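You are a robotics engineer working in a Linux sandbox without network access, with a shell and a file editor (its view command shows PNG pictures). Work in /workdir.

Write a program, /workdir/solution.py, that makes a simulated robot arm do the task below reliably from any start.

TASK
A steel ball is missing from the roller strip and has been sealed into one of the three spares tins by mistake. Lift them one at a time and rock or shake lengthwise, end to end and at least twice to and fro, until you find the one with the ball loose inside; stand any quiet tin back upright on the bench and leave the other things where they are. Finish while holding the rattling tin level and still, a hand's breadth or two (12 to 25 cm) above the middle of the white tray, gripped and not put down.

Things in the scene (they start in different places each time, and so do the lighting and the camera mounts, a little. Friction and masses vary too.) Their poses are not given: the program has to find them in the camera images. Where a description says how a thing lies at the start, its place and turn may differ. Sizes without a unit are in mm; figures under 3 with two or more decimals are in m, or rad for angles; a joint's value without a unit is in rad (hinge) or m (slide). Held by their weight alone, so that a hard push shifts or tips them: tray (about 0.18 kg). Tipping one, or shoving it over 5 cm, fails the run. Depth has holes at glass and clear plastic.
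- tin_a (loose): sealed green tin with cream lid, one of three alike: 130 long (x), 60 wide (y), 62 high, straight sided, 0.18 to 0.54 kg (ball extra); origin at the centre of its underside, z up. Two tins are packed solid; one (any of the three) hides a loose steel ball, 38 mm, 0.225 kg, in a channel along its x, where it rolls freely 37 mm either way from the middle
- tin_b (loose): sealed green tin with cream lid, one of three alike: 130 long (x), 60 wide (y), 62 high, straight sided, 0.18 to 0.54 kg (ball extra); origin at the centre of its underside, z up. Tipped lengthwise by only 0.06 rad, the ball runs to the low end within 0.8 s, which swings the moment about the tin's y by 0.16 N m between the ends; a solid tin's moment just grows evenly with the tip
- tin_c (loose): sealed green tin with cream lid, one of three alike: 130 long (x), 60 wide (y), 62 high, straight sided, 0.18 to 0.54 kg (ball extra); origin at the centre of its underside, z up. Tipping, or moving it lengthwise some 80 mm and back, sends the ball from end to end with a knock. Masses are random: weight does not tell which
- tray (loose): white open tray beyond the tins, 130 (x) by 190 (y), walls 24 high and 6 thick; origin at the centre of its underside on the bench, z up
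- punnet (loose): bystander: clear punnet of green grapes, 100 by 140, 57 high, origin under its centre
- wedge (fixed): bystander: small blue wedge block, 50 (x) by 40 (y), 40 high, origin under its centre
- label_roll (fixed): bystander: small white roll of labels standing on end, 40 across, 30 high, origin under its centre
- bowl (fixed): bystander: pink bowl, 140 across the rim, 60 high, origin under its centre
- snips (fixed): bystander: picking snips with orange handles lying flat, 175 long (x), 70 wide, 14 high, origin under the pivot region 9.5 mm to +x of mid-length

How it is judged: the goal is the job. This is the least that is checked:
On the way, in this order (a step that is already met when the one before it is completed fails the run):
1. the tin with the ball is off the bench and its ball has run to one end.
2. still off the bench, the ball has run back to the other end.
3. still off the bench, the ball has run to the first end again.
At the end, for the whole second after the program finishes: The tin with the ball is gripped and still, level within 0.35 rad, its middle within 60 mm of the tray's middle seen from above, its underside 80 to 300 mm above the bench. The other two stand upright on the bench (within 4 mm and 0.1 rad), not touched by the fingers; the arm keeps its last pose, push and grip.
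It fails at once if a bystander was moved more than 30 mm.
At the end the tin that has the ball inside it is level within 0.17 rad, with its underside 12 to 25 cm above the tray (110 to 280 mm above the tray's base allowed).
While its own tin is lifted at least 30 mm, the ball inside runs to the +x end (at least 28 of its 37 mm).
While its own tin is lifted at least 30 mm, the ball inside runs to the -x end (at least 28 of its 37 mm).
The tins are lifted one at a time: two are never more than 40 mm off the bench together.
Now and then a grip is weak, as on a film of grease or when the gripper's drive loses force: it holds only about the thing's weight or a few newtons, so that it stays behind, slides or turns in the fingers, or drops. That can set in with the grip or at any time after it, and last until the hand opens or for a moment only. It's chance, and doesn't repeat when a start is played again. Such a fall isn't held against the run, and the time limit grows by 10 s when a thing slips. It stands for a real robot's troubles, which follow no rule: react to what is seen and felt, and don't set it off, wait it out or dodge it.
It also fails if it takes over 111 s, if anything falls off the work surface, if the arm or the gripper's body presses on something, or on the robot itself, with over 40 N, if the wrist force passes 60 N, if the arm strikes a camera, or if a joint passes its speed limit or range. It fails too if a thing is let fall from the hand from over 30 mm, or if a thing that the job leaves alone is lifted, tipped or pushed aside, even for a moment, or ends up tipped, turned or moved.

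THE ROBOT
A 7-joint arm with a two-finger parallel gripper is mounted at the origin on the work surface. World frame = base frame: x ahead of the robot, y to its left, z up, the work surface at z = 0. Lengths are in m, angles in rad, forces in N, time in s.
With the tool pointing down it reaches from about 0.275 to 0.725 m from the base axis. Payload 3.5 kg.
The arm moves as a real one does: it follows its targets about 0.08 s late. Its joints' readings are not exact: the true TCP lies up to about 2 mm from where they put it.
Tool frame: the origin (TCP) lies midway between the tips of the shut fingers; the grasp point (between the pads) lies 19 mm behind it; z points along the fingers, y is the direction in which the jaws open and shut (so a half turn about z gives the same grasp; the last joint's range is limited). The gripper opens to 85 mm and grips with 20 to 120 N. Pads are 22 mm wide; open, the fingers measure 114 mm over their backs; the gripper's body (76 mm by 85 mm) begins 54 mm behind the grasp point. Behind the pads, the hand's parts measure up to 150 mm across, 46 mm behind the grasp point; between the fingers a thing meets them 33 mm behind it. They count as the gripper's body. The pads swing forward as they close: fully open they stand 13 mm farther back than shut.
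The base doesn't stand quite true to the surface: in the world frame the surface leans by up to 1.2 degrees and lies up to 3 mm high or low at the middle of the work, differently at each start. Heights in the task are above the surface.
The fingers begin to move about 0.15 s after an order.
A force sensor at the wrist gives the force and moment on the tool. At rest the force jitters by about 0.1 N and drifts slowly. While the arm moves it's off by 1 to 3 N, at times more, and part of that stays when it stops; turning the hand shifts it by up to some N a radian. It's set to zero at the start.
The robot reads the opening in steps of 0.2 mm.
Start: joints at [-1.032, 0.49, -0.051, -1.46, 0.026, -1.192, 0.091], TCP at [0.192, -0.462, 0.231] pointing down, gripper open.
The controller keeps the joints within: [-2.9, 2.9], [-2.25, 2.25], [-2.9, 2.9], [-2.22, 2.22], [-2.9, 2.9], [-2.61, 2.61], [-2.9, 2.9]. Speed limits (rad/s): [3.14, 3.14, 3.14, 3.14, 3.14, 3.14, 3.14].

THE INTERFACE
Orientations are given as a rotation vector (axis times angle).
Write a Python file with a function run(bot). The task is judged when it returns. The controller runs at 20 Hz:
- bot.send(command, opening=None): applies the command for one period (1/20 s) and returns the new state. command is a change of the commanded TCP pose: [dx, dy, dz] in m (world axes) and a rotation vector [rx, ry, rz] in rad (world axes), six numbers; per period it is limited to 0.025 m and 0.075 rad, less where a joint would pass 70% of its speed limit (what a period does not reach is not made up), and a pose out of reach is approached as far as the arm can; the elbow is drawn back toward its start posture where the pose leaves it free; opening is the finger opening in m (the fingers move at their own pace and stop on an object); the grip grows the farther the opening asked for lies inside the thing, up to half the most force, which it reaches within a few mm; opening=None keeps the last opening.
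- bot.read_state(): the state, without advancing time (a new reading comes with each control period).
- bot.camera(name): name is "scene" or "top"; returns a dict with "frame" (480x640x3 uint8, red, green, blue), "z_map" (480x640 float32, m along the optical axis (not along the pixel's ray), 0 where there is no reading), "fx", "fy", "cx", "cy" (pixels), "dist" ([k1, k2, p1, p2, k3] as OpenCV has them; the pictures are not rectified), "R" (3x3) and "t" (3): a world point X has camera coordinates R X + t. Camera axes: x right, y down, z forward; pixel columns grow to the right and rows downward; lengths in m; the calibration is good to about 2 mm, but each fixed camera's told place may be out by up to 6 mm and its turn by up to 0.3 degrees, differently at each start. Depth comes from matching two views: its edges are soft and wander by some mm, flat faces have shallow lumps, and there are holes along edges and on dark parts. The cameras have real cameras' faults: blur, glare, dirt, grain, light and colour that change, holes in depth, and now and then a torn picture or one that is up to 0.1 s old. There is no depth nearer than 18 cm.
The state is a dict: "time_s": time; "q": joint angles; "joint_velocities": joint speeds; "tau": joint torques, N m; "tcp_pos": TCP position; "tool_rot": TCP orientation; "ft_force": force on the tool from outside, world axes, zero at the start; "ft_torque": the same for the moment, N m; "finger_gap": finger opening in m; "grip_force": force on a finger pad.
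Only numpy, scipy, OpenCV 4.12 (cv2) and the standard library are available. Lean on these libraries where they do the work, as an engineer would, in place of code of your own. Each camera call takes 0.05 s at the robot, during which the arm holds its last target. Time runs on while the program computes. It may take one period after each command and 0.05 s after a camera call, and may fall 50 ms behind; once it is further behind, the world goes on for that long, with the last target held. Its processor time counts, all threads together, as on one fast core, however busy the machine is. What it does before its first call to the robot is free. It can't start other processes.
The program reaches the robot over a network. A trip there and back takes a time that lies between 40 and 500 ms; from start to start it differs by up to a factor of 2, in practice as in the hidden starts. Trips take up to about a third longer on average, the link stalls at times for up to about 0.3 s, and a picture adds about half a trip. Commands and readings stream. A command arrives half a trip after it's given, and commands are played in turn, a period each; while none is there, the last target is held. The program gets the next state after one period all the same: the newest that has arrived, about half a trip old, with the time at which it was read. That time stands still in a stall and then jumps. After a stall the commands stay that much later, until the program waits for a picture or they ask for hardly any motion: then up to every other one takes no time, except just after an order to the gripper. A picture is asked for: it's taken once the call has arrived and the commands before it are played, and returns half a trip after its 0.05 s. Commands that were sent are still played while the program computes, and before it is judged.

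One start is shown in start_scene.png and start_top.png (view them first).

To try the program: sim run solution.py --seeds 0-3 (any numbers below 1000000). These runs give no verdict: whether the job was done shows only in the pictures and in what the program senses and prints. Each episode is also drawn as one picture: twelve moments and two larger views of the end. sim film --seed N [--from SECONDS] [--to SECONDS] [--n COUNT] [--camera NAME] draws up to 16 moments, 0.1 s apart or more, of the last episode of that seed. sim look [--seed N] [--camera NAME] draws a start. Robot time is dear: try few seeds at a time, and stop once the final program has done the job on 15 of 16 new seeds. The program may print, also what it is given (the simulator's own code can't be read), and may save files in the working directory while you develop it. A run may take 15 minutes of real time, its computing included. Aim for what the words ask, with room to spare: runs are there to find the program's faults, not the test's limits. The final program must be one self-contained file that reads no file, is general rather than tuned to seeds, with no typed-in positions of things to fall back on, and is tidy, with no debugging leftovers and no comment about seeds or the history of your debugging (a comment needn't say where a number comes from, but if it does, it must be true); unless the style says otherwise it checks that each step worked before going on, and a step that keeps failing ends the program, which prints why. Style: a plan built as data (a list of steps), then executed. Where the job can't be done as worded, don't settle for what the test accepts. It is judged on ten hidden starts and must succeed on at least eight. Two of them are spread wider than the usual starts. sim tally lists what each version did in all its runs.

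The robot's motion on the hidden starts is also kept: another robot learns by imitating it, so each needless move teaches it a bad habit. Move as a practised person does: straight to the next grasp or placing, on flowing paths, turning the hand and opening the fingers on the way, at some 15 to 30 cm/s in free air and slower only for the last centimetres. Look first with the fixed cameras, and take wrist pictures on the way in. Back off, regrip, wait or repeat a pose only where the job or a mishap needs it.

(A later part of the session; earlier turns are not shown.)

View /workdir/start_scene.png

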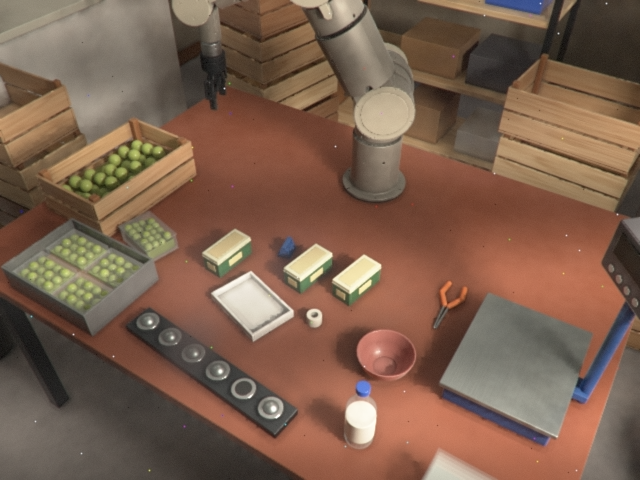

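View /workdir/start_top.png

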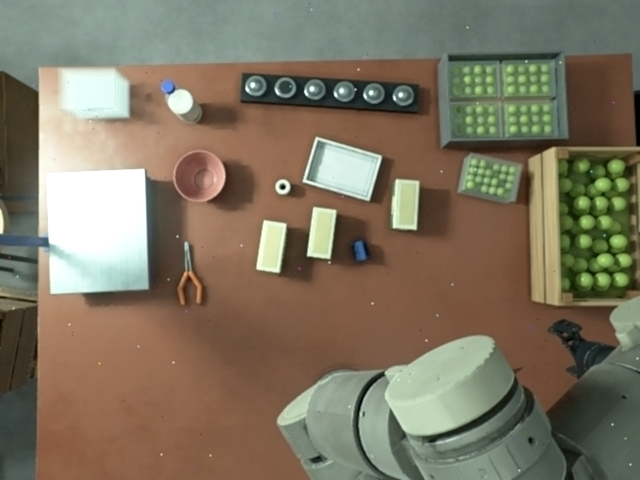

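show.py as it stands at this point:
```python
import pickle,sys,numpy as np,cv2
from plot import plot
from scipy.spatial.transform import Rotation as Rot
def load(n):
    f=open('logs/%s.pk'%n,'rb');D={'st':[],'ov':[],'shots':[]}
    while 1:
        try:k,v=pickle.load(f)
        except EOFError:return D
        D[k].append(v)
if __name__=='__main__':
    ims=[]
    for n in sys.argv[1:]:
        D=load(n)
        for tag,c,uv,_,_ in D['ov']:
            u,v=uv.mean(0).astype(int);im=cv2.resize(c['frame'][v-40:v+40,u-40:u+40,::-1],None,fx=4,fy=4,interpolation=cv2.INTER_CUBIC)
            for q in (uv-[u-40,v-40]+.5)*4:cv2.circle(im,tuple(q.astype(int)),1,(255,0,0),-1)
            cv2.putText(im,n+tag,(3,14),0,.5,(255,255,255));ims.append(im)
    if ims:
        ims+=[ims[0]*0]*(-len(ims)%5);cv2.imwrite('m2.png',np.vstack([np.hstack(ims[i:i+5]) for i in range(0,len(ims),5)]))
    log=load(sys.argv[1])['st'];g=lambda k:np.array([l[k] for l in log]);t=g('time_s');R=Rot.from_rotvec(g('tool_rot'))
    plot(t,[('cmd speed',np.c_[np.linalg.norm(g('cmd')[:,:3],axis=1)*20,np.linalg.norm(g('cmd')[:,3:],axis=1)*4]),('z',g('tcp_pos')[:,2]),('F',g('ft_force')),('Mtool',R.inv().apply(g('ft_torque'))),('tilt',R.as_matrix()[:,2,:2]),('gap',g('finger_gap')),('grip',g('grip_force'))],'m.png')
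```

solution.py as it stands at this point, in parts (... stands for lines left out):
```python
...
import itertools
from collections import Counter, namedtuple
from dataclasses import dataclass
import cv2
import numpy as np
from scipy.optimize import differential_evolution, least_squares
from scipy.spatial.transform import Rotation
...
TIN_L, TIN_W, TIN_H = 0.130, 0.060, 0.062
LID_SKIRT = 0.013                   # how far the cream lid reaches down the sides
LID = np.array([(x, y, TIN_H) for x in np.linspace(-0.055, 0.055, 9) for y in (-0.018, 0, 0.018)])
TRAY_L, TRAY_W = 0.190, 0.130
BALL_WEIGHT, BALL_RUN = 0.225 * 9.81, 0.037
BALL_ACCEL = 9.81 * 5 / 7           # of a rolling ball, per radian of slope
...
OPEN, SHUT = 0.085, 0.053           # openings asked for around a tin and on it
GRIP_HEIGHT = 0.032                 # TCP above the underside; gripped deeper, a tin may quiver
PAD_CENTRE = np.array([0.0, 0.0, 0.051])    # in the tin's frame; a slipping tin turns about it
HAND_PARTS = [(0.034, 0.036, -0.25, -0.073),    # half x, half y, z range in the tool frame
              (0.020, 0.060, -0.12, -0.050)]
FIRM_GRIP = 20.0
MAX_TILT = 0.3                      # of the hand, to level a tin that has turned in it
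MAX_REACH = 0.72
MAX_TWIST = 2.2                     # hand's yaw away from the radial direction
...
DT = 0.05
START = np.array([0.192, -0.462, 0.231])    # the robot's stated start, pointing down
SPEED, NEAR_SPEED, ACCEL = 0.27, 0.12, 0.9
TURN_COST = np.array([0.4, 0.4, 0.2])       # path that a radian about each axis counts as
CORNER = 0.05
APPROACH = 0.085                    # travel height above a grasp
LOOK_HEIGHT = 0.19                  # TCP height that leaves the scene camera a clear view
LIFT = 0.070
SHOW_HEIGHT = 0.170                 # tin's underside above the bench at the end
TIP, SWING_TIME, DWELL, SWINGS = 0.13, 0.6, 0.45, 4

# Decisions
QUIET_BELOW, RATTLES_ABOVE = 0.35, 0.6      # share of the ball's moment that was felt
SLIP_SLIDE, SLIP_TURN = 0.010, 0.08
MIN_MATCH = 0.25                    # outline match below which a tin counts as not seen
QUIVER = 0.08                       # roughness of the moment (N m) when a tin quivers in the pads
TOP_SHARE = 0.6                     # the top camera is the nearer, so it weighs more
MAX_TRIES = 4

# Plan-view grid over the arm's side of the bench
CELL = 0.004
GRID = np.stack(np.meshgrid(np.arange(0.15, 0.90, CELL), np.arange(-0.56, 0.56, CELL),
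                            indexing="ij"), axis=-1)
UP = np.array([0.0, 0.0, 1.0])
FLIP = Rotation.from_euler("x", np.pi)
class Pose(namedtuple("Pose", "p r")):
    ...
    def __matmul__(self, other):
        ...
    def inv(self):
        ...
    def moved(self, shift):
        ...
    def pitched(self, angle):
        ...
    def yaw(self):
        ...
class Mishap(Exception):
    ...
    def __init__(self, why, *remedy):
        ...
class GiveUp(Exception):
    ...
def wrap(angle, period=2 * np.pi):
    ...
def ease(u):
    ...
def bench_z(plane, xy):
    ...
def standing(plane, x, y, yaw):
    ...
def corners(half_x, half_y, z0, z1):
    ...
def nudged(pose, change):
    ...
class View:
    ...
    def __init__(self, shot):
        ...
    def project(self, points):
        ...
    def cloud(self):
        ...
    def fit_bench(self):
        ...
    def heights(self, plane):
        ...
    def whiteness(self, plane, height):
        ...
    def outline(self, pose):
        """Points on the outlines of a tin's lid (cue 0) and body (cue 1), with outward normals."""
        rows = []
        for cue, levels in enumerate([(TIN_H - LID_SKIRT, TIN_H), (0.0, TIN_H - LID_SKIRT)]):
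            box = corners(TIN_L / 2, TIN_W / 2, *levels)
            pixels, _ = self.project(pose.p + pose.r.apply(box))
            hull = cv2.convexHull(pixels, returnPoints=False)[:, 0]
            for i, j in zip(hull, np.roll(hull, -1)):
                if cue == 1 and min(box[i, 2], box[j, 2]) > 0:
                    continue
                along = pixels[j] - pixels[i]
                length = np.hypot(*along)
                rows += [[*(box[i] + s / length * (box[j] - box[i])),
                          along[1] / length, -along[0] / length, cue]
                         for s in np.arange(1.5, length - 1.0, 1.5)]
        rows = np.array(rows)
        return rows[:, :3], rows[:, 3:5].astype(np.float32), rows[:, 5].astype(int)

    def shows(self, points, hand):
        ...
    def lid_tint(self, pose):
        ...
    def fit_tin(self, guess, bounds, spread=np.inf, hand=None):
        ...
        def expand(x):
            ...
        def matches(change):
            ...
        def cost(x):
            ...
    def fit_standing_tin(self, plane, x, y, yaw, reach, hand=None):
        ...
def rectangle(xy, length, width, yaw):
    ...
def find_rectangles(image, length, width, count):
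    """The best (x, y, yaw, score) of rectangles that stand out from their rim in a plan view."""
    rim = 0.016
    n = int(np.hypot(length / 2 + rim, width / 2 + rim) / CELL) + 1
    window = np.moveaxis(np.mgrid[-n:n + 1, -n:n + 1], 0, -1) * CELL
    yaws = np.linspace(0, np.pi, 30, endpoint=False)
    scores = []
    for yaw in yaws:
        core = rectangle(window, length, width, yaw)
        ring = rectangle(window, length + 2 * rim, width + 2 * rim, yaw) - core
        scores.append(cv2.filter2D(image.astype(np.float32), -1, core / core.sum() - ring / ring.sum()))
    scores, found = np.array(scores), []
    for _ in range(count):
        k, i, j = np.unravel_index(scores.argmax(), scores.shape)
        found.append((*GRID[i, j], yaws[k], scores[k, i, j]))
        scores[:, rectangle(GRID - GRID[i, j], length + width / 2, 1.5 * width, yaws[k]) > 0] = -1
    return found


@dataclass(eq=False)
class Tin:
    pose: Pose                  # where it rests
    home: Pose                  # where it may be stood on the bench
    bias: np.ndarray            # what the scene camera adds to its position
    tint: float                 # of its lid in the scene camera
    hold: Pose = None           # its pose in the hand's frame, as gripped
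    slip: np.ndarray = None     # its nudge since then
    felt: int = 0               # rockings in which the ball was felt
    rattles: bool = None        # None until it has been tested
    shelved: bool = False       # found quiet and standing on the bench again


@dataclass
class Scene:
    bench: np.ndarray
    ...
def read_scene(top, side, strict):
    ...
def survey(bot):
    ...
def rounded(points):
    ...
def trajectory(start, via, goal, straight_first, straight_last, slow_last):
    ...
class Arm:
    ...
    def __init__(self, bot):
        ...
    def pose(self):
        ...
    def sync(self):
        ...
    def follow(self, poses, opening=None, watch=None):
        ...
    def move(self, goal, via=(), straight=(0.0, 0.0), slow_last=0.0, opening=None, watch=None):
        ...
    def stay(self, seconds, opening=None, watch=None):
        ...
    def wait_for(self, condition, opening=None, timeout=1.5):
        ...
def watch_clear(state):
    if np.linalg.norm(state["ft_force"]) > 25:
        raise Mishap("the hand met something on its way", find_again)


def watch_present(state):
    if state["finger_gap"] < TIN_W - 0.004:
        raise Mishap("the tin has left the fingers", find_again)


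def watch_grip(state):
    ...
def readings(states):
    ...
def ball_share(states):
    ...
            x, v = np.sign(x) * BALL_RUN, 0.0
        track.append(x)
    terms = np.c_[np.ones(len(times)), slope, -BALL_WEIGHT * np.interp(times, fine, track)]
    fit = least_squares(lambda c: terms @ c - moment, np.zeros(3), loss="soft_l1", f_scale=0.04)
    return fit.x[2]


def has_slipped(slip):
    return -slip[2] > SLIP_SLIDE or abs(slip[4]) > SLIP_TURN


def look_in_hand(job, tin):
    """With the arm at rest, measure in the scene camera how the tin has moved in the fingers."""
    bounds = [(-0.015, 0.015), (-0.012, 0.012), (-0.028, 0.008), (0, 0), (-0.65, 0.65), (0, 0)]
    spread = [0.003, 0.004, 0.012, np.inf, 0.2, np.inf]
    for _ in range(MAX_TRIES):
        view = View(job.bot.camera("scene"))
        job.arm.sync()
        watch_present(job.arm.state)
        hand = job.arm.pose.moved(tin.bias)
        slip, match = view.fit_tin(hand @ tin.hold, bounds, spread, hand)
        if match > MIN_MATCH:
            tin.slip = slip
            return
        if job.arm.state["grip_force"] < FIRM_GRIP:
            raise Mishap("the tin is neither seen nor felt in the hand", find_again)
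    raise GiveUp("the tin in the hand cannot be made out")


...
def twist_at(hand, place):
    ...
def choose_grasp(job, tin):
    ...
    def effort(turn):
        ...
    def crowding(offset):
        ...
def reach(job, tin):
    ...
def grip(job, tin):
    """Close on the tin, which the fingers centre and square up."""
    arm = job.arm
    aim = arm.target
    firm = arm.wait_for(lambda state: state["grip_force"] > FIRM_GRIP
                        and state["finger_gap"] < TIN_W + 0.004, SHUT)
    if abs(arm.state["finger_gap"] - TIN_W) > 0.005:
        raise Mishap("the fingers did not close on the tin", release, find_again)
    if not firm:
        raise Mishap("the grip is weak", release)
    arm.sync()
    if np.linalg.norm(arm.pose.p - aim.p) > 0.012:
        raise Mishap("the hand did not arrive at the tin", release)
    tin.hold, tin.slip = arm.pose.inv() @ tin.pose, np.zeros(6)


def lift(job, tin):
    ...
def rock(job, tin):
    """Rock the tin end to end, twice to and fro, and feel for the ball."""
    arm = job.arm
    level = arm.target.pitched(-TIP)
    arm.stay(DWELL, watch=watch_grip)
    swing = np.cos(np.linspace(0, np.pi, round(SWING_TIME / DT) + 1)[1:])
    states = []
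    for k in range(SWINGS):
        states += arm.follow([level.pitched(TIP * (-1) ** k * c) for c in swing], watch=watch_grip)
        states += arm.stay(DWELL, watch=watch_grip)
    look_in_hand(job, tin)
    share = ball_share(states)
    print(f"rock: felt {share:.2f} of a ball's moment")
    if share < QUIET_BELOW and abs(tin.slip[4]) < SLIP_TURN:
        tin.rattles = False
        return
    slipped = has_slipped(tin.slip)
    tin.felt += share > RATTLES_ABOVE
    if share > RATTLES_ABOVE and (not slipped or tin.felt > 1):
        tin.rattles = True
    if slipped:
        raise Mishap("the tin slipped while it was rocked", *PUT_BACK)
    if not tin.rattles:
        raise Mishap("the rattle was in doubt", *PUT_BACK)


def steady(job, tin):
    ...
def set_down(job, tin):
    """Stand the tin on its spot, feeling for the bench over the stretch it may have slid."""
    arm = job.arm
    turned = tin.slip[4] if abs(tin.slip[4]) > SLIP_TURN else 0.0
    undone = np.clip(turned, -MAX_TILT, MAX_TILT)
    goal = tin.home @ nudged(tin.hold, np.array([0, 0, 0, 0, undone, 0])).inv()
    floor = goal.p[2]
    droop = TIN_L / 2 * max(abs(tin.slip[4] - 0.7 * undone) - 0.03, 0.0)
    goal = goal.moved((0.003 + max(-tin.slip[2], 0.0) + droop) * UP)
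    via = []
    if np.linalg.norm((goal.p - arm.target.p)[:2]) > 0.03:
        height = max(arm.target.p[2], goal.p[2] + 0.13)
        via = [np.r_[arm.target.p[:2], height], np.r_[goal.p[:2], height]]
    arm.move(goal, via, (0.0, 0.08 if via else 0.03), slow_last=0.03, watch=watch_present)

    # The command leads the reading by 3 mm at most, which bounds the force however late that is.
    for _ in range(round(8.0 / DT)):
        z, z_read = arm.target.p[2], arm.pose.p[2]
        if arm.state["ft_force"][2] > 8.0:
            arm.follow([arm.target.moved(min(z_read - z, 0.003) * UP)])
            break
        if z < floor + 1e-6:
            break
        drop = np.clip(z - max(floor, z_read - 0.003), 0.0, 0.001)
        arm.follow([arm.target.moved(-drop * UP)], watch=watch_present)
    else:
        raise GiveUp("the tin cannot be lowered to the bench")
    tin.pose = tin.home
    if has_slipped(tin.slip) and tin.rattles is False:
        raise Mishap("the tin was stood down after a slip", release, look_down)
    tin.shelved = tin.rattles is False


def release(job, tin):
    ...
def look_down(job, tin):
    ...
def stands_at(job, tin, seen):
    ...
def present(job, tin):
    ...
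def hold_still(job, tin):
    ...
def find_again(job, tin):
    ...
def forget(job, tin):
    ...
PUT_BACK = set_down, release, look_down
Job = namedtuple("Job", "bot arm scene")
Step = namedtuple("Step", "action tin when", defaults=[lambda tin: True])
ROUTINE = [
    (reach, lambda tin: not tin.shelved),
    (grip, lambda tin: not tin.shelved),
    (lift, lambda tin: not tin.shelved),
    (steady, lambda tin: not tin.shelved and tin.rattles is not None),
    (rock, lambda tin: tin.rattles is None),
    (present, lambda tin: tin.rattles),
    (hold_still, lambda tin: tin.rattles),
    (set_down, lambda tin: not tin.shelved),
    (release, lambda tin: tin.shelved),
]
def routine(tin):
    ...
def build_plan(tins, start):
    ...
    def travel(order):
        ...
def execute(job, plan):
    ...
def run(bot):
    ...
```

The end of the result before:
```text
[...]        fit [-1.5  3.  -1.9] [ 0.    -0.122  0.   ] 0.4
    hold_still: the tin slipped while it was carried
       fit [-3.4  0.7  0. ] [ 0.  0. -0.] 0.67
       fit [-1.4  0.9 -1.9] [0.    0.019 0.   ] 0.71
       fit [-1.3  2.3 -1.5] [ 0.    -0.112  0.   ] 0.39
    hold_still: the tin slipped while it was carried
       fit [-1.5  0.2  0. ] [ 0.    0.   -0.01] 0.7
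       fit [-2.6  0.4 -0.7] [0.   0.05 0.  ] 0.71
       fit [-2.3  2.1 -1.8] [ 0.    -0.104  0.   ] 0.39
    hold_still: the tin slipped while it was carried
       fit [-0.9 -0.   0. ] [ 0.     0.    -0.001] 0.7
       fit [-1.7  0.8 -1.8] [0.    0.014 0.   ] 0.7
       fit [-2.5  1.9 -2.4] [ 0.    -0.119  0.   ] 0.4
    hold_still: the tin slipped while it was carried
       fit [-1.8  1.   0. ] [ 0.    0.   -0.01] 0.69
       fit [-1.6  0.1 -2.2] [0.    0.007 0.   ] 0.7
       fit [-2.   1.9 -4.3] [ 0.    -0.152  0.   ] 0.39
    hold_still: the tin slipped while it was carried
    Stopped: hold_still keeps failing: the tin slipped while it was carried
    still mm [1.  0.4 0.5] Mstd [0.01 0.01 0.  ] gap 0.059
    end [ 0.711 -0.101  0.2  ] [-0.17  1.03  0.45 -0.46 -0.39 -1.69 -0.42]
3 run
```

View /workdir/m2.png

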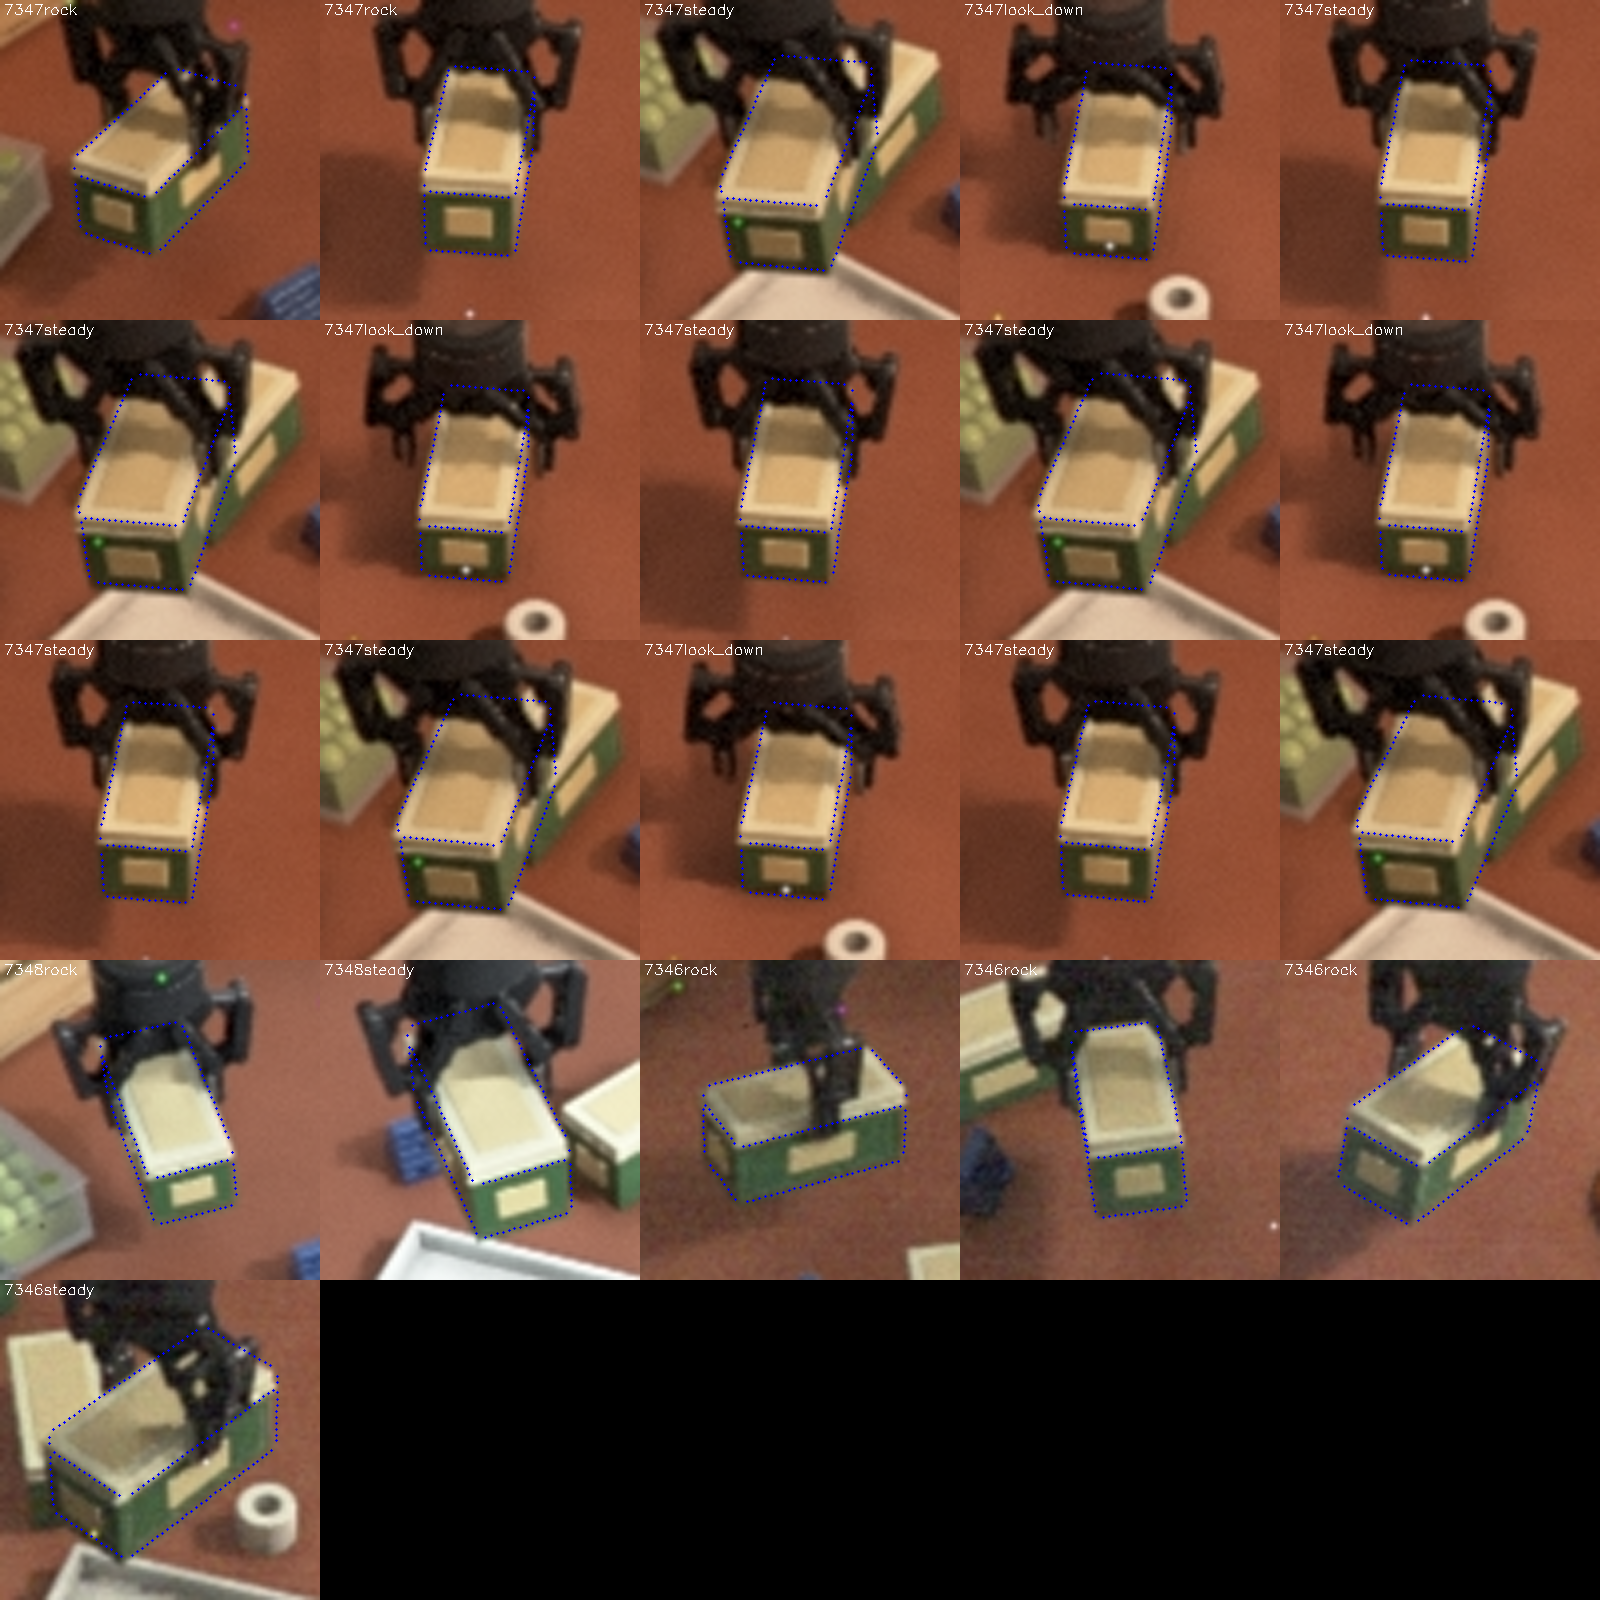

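```bash
cd /workdir; cp solution.py v1.py; python3 - <<'E'
exec(open('ed.py').read())
rep('''                if cue == 1 and min(box[i, 2], box[j, 2]) > 0:
                    continue
                along = pixels[j] - pixels[i]
                length = np.hypot(*along)
                rows += [[*(box[i] + s / length * (box[j] - box[i])),
                          along[1] / length, -along[0] / length, cue]
                         for s in np.arange(1.5, length - 1.0, 1.5)]
''','''                at_seam = box[i, 2] == box[j, 2] == TIN_H - LID_SKIRT
                if at_seam and cue == 1:        # hidden under the lid
                    continue
                along = pixels[j] - pixels[i]
                length = np.hypot(*along)
                normal = np.array([along[1], -along[0]]) / length
                for s in np.arange(1.5, length - 1.0, 1.5):
                    point = box[i] + s / length * (box[j] - box[i])
                    rows.append([*point, *normal, cue])
                    if at_seam:                 # the body begins here, which shows even in shade
                        rows.append([*point, *-normal, 1])
''')
save()
E
rm -f logs/24297.pk logs/24298.pk logs/12402.pk
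cat > t3.py <<'E'
import sys,pickle,glob,numpy as np,importlib
from show import Rot
from multiprocessing import Pool
bounds = [(-0.015, 0.015), (-0.012, 0.012), (-0.028, 0.008), (0, 0), (-0.65, 0.65), (0, 0)]
null = [(-0.015, 0.015), (-0.012, 0.012), (-0.004, 0.004), (0, 0), (-0.02, 0.02), (0, 0)]
spread = [0.003, 0.004, 0.012, np.inf, 0.2, np.inf]
def one(fn):
    f=open(fn,'rb');out=[]
    while 1:
        try:k,v=pickle.load(f)
        except EOFError:return out
        if k!='ov' or v[0] in('find_again','look_down'):continue
        tag,c,uv,p,r=v;row=[]
        for mod in sys.argv[1:]:
            S=importlib.import_module(mod);g=S.Pose(p,Rot.from_rotvec(r));V=S.View(c);hand=g@S.Pose(np.array([0,0,.022 if 'old' in fn else .032]),S.FLIP)
            ch,m=V.fit_tin(g,bounds,spread,hand);_,m0=V.fit_tin(g,null,spread,hand);row+=[ch[2]*1000,ch[4],m,m-m0]
        out.append((fn+' '+tag,row))
if __name__=='__main__':
    R=sum(Pool(4).map(one,[f for f in glob.glob('old/*.pk')+glob.glob('logs/*.pk') if '8969' not in f and '24298' not in f]),[]);A=np.array([r[1] for r in R])
    inj=np.array([any(k in r[0] for k in('2210','29989')) for r in R])&((abs(A[:,1])>.13)|(A[:,0]<-9))
    print(len(R),'rms',np.sqrt((A[~inj]**2).mean(0)).round(3))
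    np.set_printoptions(suppress=True,linewidth=150)
    for (n,_),a,i in zip(R,A,inj):
        if i or abs(a[1::4]).max()>.04 or a[::4].min()<-5:print('INJ' if i else '   ',n.ljust(24),a.round(3))
E
OMP_NUM_THREADS=1 python3 t3.py v1 solution
```

```text
104 rms [2.037 0.038 0.625 0.007 2.017 0.038 0.512 0.007]
    old/15586.pk rock        [-2.837 -0.064  0.748  0.005 -1.558 -0.042  0.591  0.001]
    old/16180.pk present     [3.561 0.035 0.678 0.002 3.531 0.044 0.547 0.004]
INJ old/22101.pk rock        [-13.148  -0.246   0.591   0.339 -13.829  -0.227   0.485   0.312]
INJ old/22101.pk rock        [-10.729   0.182   0.638   0.168 -11.044   0.18    0.559   0.137]
    old/22101.pk steady      [-2.437  0.048  0.405  0.007 -2.976  0.042  0.334  0.004]
    old/22101.pk steady      [-3.653  0.044  0.417  0.009 -3.396  0.034  0.339  0.003]
    old/22101.pk steady      [-1.813  0.056  0.411  0.012 -1.669  0.044  0.337  0.005]
    old/22101.pk steady      [-2.251  0.054  0.412  0.012 -2.483  0.038  0.339  0.008]
    old/15918.pk present     [1.229 0.044 0.633 0.003 0.192 0.045 0.536 0.004]
    old/12402.pk rock        [2.474 0.034 0.695 0.001 2.16  0.04  0.577 0.003]
    old/12402.pk present     [4.17  0.043 0.45  0.004 4.011 0.045 0.341 0.005]
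    old/12404.pk present     [-1.334  0.057  0.396  0.021 -1.465  0.04   0.318  0.006]
    old/16550.pk present     [-5.445 -0.035  0.613  0.004 -6.06  -0.037  0.53   0.004]
INJ old/22102.pk rock        [-9.556  0.299  0.655  0.198 -9.919  0.302  0.509  0.213]
    old/22102.pk rock        [3.148 0.048 0.691 0.001 3.323 0.053 0.573 0.008]
INJ old/22102.pk rock        [-11.876  -0.186   0.697   0.142 -12.328  -0.184   0.581   0.107]
INJ old/22102.pk rock        [-17.738  -0.019   0.791   0.006 -16.994  -0.005   0.554   0.012]
    old/22102.pk steady      [3.63  0.066 0.466 0.012 3.125 0.063 0.348 0.01 ]
    logs/28400.pk steady     [-0.149  0.026  0.622  0.     0.053  0.04   0.525  0.001]
    logs/7347.pk steady      [-1.896 -0.122  0.398  0.021 -1.083  0.106  0.279  0.018]
    logs/7347.pk steady      [-1.516 -0.112  0.394  0.024  1.554  0.15   0.29   0.028]
    logs/7347.pk steady      [-0.764  0.043  0.711  0.004  1.009  0.066  0.515  0.008]
    logs/7347.pk steady      [-1.81  -0.104  0.392  0.021  0.881  0.127  0.288  0.03 ]
    logs/7347.pk steady      [-2.373 -0.119  0.395  0.027 -0.639  0.138  0.287  0.03 ]
    logs/7347.pk steady      [-4.308 -0.152  0.394  0.029 -0.852  0.112  0.287  0.023]
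    logs/29130.pk steady     [-5.816  0.024  0.6   -0.002 -6.523  0.019  0.492 -0.   ]
    logs/7348.pk steady      [1.309 0.081 0.582 0.017 1.618 0.081 0.484 0.018]
INJ logs/29989.pk rock       [-13.842   0.011   0.695   0.006 -12.653   0.008   0.592   0.014]
INJ logs/29989.pk rock       [-2.487  0.23   0.7    0.274 -2.511  0.211  0.603  0.22 ]
INJ logs/29989.pk rock       [-6.329 -0.176  0.723  0.11  -6.07  -0.197  0.572  0.127]
```

```bash
cd /workdir; cp v1.py solution.py; python3 - <<'E'
exec(open('ed.py').read())
rep('''def has_slipped(slip):
    return -slip[2] > SLIP_SLIDE or abs(slip[4]) > SLIP_TURN


''','')
s=s.replace("has_slipped(tin.slip)","tin.slipped")
rep('''    shelved: bool = False       # found quiet and standing on the bench again
''','''    shelved: bool = False       # found quiet and standing on the bench again

    @property
    def slipped(self):
        return self.turned or -self.slip[2] > SLIP_SLIDE
''')
rep('''    felt: int = 0 ''','''    turned: bool = False        # whether it has clearly turned in the fingers
    felt: int = 0 ''')
rep('''    bounds = [(-0.015, 0.015), (-0.012, 0.012), (-0.028, 0.008), (0, 0), (-0.65, 0.65), (0, 0)]
''','''    shifts = [(-0.015, 0.015), (-0.012, 0.012), (-0.028, 0.008)]
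''')
rep('''        slip, match = view.fit_tin(hand @ tin.hold, bounds, spread, hand)
        if match > MIN_MATCH:
            tin.slip = slip
            return
''','''
        def fit(turn):
            return view.fit_tin(hand @ tin.hold, shifts + [(0, 0), (-turn, turn), (0, 0)], spread, hand)

        slip, match = fit(0.65)
        if match > MIN_MATCH:
            # Seen end on, a turn is hard to tell: it counts only if it fits clearly better than none.
            tin.slip = slip
            tin.turned = abs(slip[4]) > SLIP_TURN and match > fit(0.02)[1] + TURN_EVIDENCE
            return
''')
rep('''MIN_MATCH = 0.25''','''TURN_EVIDENCE = 0.05                # gain in outline match that confirms a turn
MIN_MATCH = 0.25''')
rep("tin.hold, tin.slip = arm.pose.inv() @ tin.pose, np.zeros(6)","tin.hold, tin.slip, tin.turned = arm.pose.inv() @ tin.pose, np.zeros(6), False")
rep("share < QUIET_BELOW and abs(tin.slip[4]) < SLIP_TURN","share < QUIET_BELOW and not tin.turned")
rep("    slipped = tin.slipped\n","")
rep("(not slipped or","(not tin.slipped or")
rep("    if slipped:\n","    if tin.slipped:\n")
rep('''    turned = tin.slip[4] if abs(tin.slip[4]) > SLIP_TURN else 0.0
    undone = np.clip(turned, -MAX_TILT, MAX_TILT)
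''','''    undone = np.clip(tin.slip[4], -MAX_TILT, MAX_TILT) if tin.turned else 0.0
''')
save()
E
cat > t4.py <<'E'
import pickle,glob,numpy as np,solution as S
from show import Rot
from types import SimpleNamespace as N
from multiprocessing import Pool
def one(fn):
    f=open(fn,'rb');out=[]
    while 1:
        try:k,v=pickle.load(f)
        except EOFError:return out
        if k!='ov' or v[0] in('find_again','look_down'):continue
        tag,c,uv,p,r=v;g=S.Pose(p,Rot.from_rotvec(r));hand=g@S.Pose(np.array([0,0,.022 if 'old' in fn else .032]),S.FLIP)
        tin=S.Tin(g,g,np.zeros(3),0,hand.inv()@g);S.look_in_hand(N(bot=N(camera=lambda n:c),arm=N(sync=lambda:0,pose=hand,state={'finger_gap':.059,'grip_force':60})),tin)
        out.append((fn,tag,bool(tin.slipped),tin.slip[[2,4]].round(3)))
if __name__=='__main__':
    R=sum(Pool(4).map(one,[f for f in glob.glob('old/*.pk')+glob.glob('logs/*.pk') if '8969' not in f and '24298' not in f]),[]);print(len(R))
    for r in R:
        if r[2]:print(r)
E
OMP_NUM_THREADS=1 python3 t4.py; sim run solution.py --seeds 101-102 | grep -v "printed:"
```

```text
104
('old/22101.pk', 'rock', True, array([-0.013, -0.246]))
('old/22101.pk', 'rock', True, array([-0.011,  0.182]))
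('old/22102.pk', 'rock', True, array([-0.01 ,  0.299]))
('old/22102.pk', 'rock', True, array([-0.012, -0.186]))
('old/22102.pk', 'rock', True, array([-0.018, -0.019]))
('logs/7347.pk', 'steady', True, array([-0.004, -0.152]))
('logs/29989.pk', 'rock', True, array([-0.014,  0.011]))
('logs/29989.pk', 'rock', True, array([-0.002,  0.23 ]))
('logs/29989.pk', 'rock', True, array([-0.006, -0.176]))
seed 101: ran (13.93 s, 0.28 s of it while the program computed)
  peaks (forces smoothed over 0.04 s; joint_speed as a share of its limit): {'wrist_N': 8.41, 'joint_speed': 0.34}
    rock: felt 0.97 of a ball's moment
    Done: the rattling tin is held above the tray.
seed 102: ran (24.25 s, 0.23 s of it while the program computed)
  peaks (forces smoothed over 0.04 s; joint_speed as a share of its limit): {'wrist_N': 13.87, 'joint_speed': 0.55}
    rock: felt 0.05 of a ball's moment
    rock: felt 0.93 of a ball's moment
    Done: the rattling tin is held above the tray.
seed 101 drawn, picture: /workdir/pics/film_64_101.png
seed 102 drawn, picture: /workdir/pics/film_64_102.png
2 run
```

```bash
cd /workdir; sed -i 's/TURN_EVIDENCE = 0.05/TURN_EVIDENCE = 0.07/' solution.py; OMP_NUM_THREADS=1 python3 t4.py | tee o.txt; if [ $(wc -l < o.txt) = 9 ]; then sim run solution.py --seeds 200-207 | grep -v -E "printed:|drawn"; fi
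```

```text
104
('old/22101.pk', 'rock', True, array([-0.013, -0.246]))
('old/22101.pk', 'rock', True, array([-0.011,  0.182]))
('old/22102.pk', 'rock', True, array([-0.01 ,  0.299]))
('old/22102.pk', 'rock', True, array([-0.012, -0.186]))
('old/22102.pk', 'rock', True, array([-0.018, -0.019]))
('logs/29989.pk', 'rock', True, array([-0.014,  0.011]))
('logs/29989.pk', 'rock', True, array([-0.002,  0.23 ]))
('logs/29989.pk', 'rock', True, array([-0.006, -0.176]))
seed 200: ran (33.83 s, 0.28 s of it while the program computed)
  peaks (forces smoothed over 0.04 s; joint_speed as a share of its limit): {'wrist_N': 15.07, 'joint_speed': 0.36}
    rock: felt 0.12 of a ball's moment
    rock: felt 0.12 of a ball's moment
    rock: felt 0.95 of a ball's moment
    Done: the rattling tin is held above the tray.
seed 201: ran (34.62 s, 0.28 s of it while the program computed)
  peaks (forces smoothed over 0.04 s; joint_speed as a share of its limit): {'wrist_N': 14.68, 'joint_speed': 0.37}
    rock: felt 0.17 of a ball's moment
    rock: felt 0.15 of a ball's moment
    rock: felt 0.93 of a ball's moment
    Done: the rattling tin is held above the tray.
seed 202: ran (34.18 s, 0.21 s of it while the program computed)
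  peaks (forces smoothed over 0.04 s; joint_speed as a share of its limit): {'wrist_N': 12.93, 'joint_speed': 0.36}
    rock: felt 0.13 of a ball's moment
    rock: felt 0.09 of a ball's moment
    rock: felt 0.90 of a ball's moment
    Done: the rattling tin is held above the tray.
seed 203: ran (13.61 s, 0.4 s of it while the program computed)
  peaks (forces smoothed over 0.04 s; joint_speed as a share of its limit): {'wrist_N': 8.28, 'joint_speed': 0.35}
    rock: felt 1.04 of a ball's moment
    Done: the rattling tin is held above the tray.
seed 204: ran (13.46 s, 0.2 s of it while the program computed)
  peaks (forces smoothed over 0.04 s; joint_speed as a share of its limit): {'wrist_N': 8.55, 'joint_speed': 0.37}
    rock: felt 0.95 of a ball's moment
    Done: the rattling tin is held above the tray.
seed 205: ran (22.86 s, 0.34 s of it while the program computed)
  peaks (forces smoothed over 0.04 s; joint_speed as a share of its limit): {'wrist_N': 15.46, 'joint_speed': 0.37}
    rock: felt 0.04 of a ball's moment
    rock: felt 1.03 of a ball's moment
    Done: the rattling tin is held above the tray.
seed 206: ran (33.25 s, 0.18 s of it while the program computed)
  peaks (forces smoothed over 0.04 s; joint_speed as a share of its limit): {'wrist_N': 14.23, 'joint_speed': 0.36}
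    rock: felt 0.11 of a ball's moment
    rock: felt 0.16 of a ball's moment
    rock: felt 1.00 of a ball's moment
    Done: the rattling tin is held above the tray.
seed 207: ran (32.53 s, 0.29 s of it while the program computed)
  peaks (forces smoothed over 0.04 s; joint_speed as a share of its limit): {'wrist_N': 12.38, 'joint_speed': 0.37}
    rock: felt 0.13 of a ball's moment
    rock: felt 0.15 of a ball's moment
    rock: felt 1.02 of a ball's moment
    Done: the rattling tin is held above the tray.
8 run
```

```bash
cd /workdir; sim run solution.py --seeds 208-215 | grep -v -E "printed:|drawn"; python3 - <<'E'
import cv2,glob,numpy as np
ims=[cv2.imread(sorted(glob.glob('pics/film_*_%d.png'%s))[-1])[675:] for s in range(200,216)]
ims=[np.hstack([i[40:340,130:470],i[60:360,720:1060]]) for i in ims]
for k in(0,1):cv2.imwrite('e%d.png'%k,np.vstack([np.hstack(ims[8*k+j:8*k+j+2]) for j in range(0,8,2)]))
E
```

View /workdir/e0.png

View /workdir/e1.png

```text
seed 208: ran (24.07 s, 0.33 s of it while the program computed)
  peaks (forces smoothed over 0.04 s; joint_speed as a share of its limit): {'wrist_N': 12.49, 'joint_speed': 0.56}
    rock: felt 0.04 of a ball's moment
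    rock: felt 0.93 of a ball's moment
    Done: the rattling tin is held above the tray.
seed 209: ran (35.22 s, 0.2 s of it while the program computed)
  peaks (forces smoothed over 0.04 s; joint_speed as a share of its limit): {'wrist_N': 13.19, 'joint_speed': 0.35}
    rock: felt 0.11 of a ball's moment
    rock: felt 0.09 of a ball's moment
    rock: felt 0.96 of a ball's moment
    Done: the rattling tin is held above the tray.
seed 210: ran (14.02 s, 0.25 s of it while the program computed)
  peaks (forces smoothed over 0.04 s; joint_speed as a share of its limit): {'wrist_N': 13.68, 'joint_speed': 0.35}
    rock: felt 0.93 of a ball's moment
    Done: the rattling tin is held above the tray.
seed 211: ran (23.16 s, 0.2 s of it while the program computed)
  peaks (forces smoothed over 0.04 s; joint_speed as a share of its limit): {'wrist_N': 12.71, 'joint_speed': 0.47}
    rock: felt 0.15 of a ball's moment
    rock: felt 0.98 of a ball's moment
    Done: the rattling tin is held above the tray.
seed 212: ran (24.52 s, 0.17 s of it while the program computed)
  peaks (forces smoothed over 0.04 s; joint_speed as a share of its limit): {'wrist_N': 16.49, 'joint_speed': 0.5}
    rock: felt 0.15 of a ball's moment
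    rock: felt 0.93 of a ball's moment
    Done: the rattling tin is held above the tray.
seed 213: ran (23.0 s, 0.36 s of it while the program computed)
  peaks (forces smoothed over 0.04 s; joint_speed as a share of its limit): {'wrist_N': 11.25, 'joint_speed': 0.35}
    rock: felt 0.16 of a ball's moment
    rock: felt 0.92 of a ball's moment
    Done: the rattling tin is held above the tray.
seed 214: ran (34.37 s, 0.22 s of it while the program computed)
  peaks (forces smoothed over 0.04 s; joint_speed as a share of its limit): {'wrist_N': 13.41, 'joint_speed': 0.38}
    rock: felt 0.17 of a ball's moment
    rock: felt 0.07 of a ball's moment
    rock: felt 0.98 of a ball's moment
    Done: the rattling tin is held above the tray.
seed 215: ran (13.52 s, 0.42 s of it while the program computed)
  peaks (forces smoothed over 0.04 s; joint_speed as a share of its limit): {'wrist_N': 9.97, 'joint_speed': 0.26}
    rock: felt 0.99 of a ball's moment
    Done: the rattling tin is held above the tray.
8 run
```

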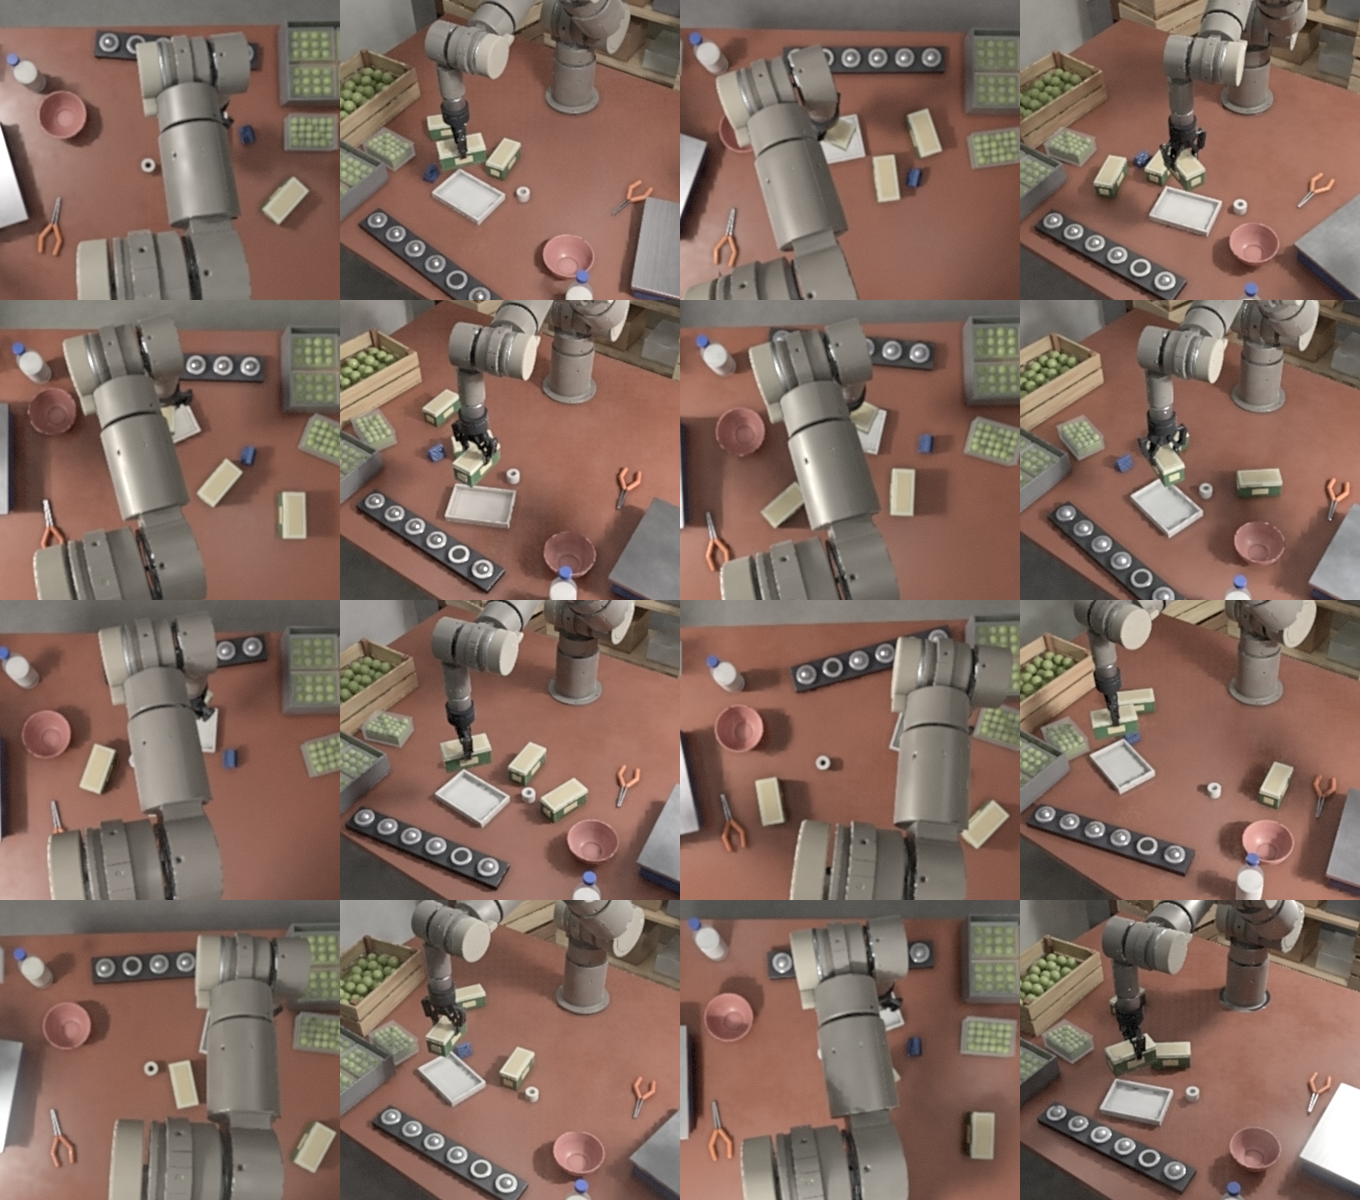

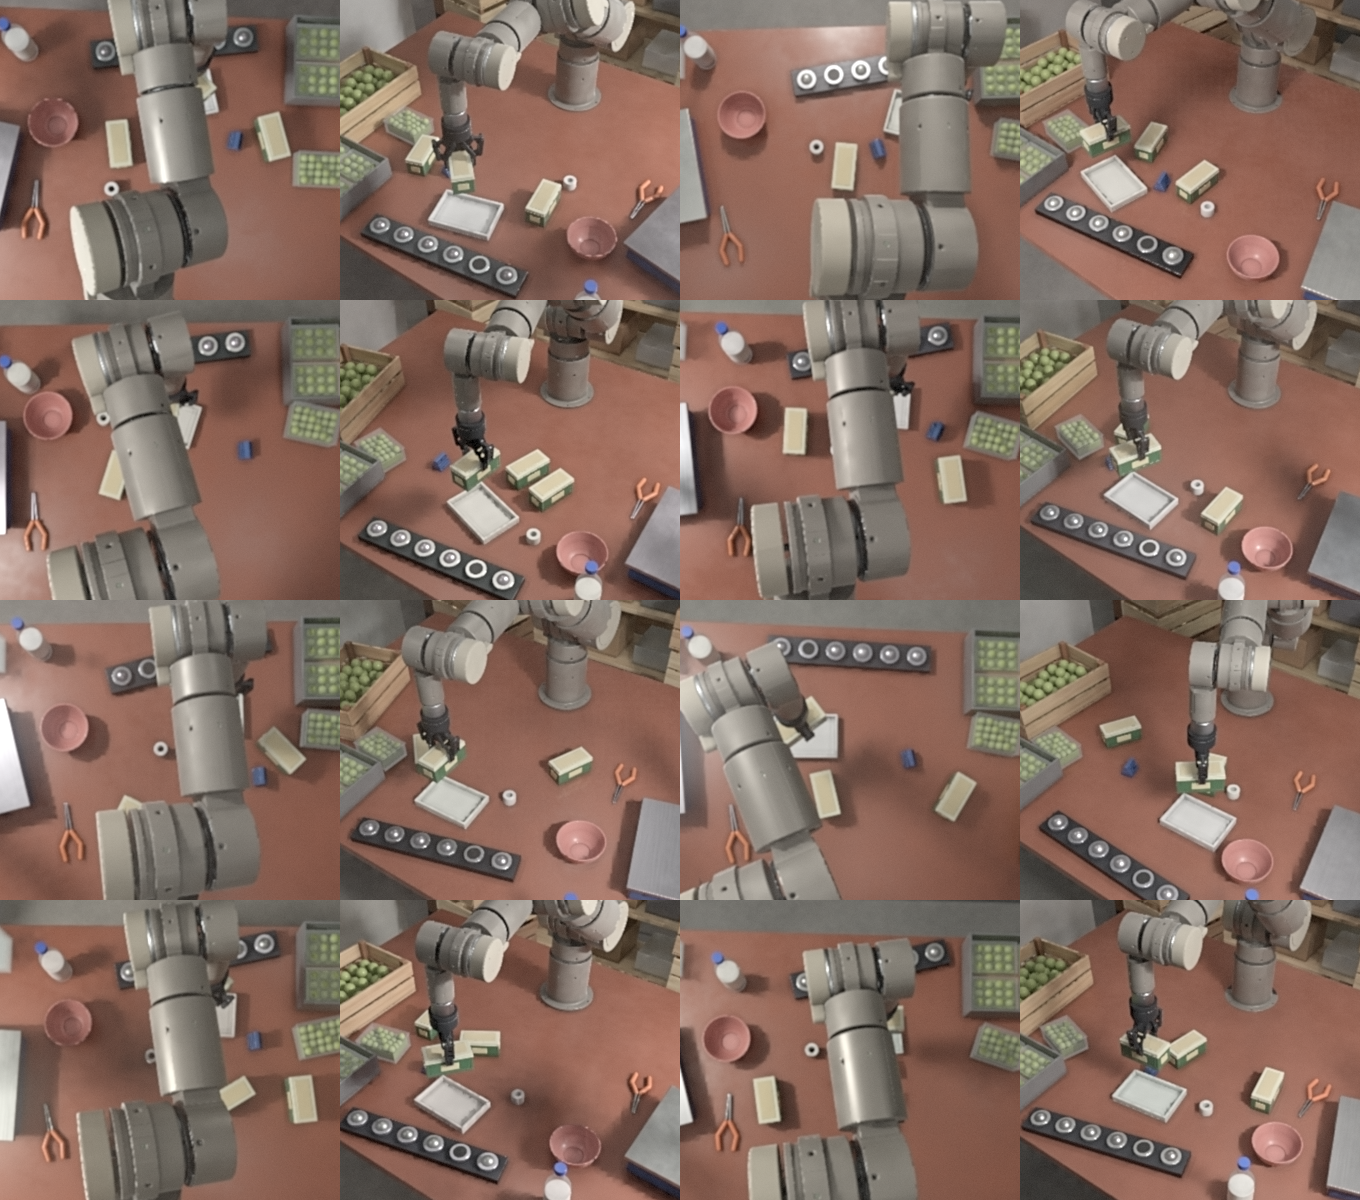

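```bash
cd /workdir; sim tally | tail -15; sed -n 1,62p solution.py; grep -n -i -E "seed|debug|open\(|pickle" solution.py; python3 - <<'E'
import ast,re
s=open('/workdir/solution.py').read();t=ast.parse(s)
names=[n.name for n in ast.walk(t) if isinstance(n,(ast.FunctionDef,ast.ClassDef))]+re.findall(r'\b[A-Z_]{3,}\b',s)
print('unused:',[n for n in set(names) if len(re.findall(r'\b'+n+r'\b',s))<2])
E
```

```text
versions 1-2: 14 runs
version 3, probe2.py: 2 runs, on seeds 0-1; peak wrist force 30 N, highest fall 1 mm, largest shift of a thing to be left alone 0 mm
version 4, dev.py: 4 runs, on seeds 0-3; peak wrist force 38 N, highest fall 14 mm, largest shift of a thing to be left alone 0 mm
version 5, dev.py: 8 runs, on seeds 3-10; peak wrist force 0 N, highest fall 0 mm, largest shift of a thing to be left alone 0 mm
version 6, dev.py: 12 runs, on seeds 3-14; peak wrist force 16 N, highest fall 0 mm, largest shift of a thing to be left alone 0 mm
version 7, dev.py: 2 runs, on seeds 3-4; peak wrist force 30 N, highest fall 1 mm, largest shift of a thing to be left alone 0 mm
version 8, dev.py: 2 runs, on seeds 6-7; peak wrist force 66 N, highest fall 135 mm, largest shift of a thing to be left alone 0 mm
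version 9, dev.py: 5 runs, on seeds 0-1,4,12,14; peak wrist force 15 N, highest fall 0 mm, largest shift of a thing to be left alone 0 mm
version 10, dev.py: 1 runs, on seeds 5; peak wrist force 26 N, highest fall 1 mm, largest shift of a thing to be left alone 0 mm
version 11, dev.py: 4 runs, on seeds 15,100-102; peak wrist force 14 N, highest fall 4 mm, largest shift of a thing to be left alone 0 mm
version 12, solution.py: 8 runs, on seeds 100-107; peak wrist force 40 N, highest fall 4 mm, largest shift of a thing to be left alone 0 mm
version 13, solution.py: 2 runs, on seeds 101-102; peak wrist force 14 N, highest fall 0 mm, largest shift of a thing to be left alone 0 mm
version 14, solution.py as it stands: 16 runs, on seeds 200-215; peak wrist force 16 N, highest fall 0 mm, largest shift of a thing to be left alone 0 mm
"""Find the tin with the loose ball by rocking each in turn, and hold it above the tray.

The two fixed cameras give the poses of the tins and the tray. A plan (a list of steps) is
built from them and executed. The ball is felt in the wrist moment; slips are felt in the
fingers or seen in the scene camera, and answered by splicing recovery steps into the plan.
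"""
import itertools
from collections import Counter, namedtuple
from dataclasses import dataclass

import cv2
import numpy as np
from scipy.optimize import differential_evolution, least_squares
from scipy.spatial.transform import Rotation

# Things (m, N)
TIN_L, TIN_W, TIN_H = 0.130, 0.060, 0.062
LID_SKIRT = 0.013                   # how far the cream lid reaches down the sides
LID = np.array([(x, y, TIN_H) for x in np.linspace(-0.055, 0.055, 9) for y in (-0.018, 0, 0.018)])
TRAY_L, TRAY_W = 0.190, 0.130
BALL_WEIGHT, BALL_RUN = 0.225 * 9.81, 0.037
BALL_ACCEL = 9.81 * 5 / 7           # of a rolling ball, per radian of slope

# Hand
OPEN, SHUT = 0.085, 0.053           # openings asked for around a tin and on it
GRIP_HEIGHT = 0.032                 # TCP above the underside; gripped deeper, a tin may quiver
PAD_CENTRE = np.array([0.0, 0.0, 0.051])    # in the tin's frame; a slipping tin turns about it
HAND_PARTS = [(0.034, 0.036, -0.25, -0.073),    # half x, half y, z range in the tool frame
              (0.020, 0.060, -0.12, -0.050)]
FIRM_GRIP = 20.0
MAX_TILT = 0.3                      # of the hand, to level a tin that has turned in it
MAX_REACH = 0.72
MAX_TWIST = 2.2                     # hand's yaw away from the radial direction

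# Motion (m, rad, s)
DT = 0.05
START = np.array([0.192, -0.462, 0.231])    # the robot's stated start, pointing down
SPEED, NEAR_SPEED, ACCEL = 0.27, 0.12, 0.9
TURN_COST = np.array([0.4, 0.4, 0.2])       # path that a radian about each axis counts as
CORNER = 0.05
APPROACH = 0.085                    # travel height above a grasp
LOOK_HEIGHT = 0.19                  # TCP height that leaves the scene camera a clear view
LIFT = 0.070
SHOW_HEIGHT = 0.170                 # tin's underside above the bench at the end
TIP, SWING_TIME, DWELL, SWINGS = 0.13, 0.6, 0.45, 4

# Decisions
QUIET_BELOW, RATTLES_ABOVE = 0.35, 0.6      # share of the ball's moment that was felt
SLIP_SLIDE, SLIP_TURN = 0.010, 0.08
TURN_EVIDENCE = 0.07                # gain in outline match that confirms a turn
MIN_MATCH = 0.25                    # outline match below which a tin counts as not seen
QUIVER = 0.08                       # roughness of the moment (N m) when a tin quivers in the pads
TOP_SHARE = 0.6                     # the top camera is the nearer, so it weighs more
MAX_TRIES = 4

# Plan-view grid over the arm's side of the bench
CELL = 0.004
GRID = np.stack(np.meshgrid(np.arange(0.15, 0.90, CELL), np.arange(-0.56, 0.56, CELL),
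                            indexing="ij"), axis=-1)
UP = np.array([0.0, 0.0, 1.0])
FLIP = Rotation.from_euler("x", np.pi)

247:                                       tol=0.003, seed=0, polish=False, vectorized=True,
unused: ['run', 'MORPH_OPEN', '__matmul__', 'BORDER_REPLICATE']
```

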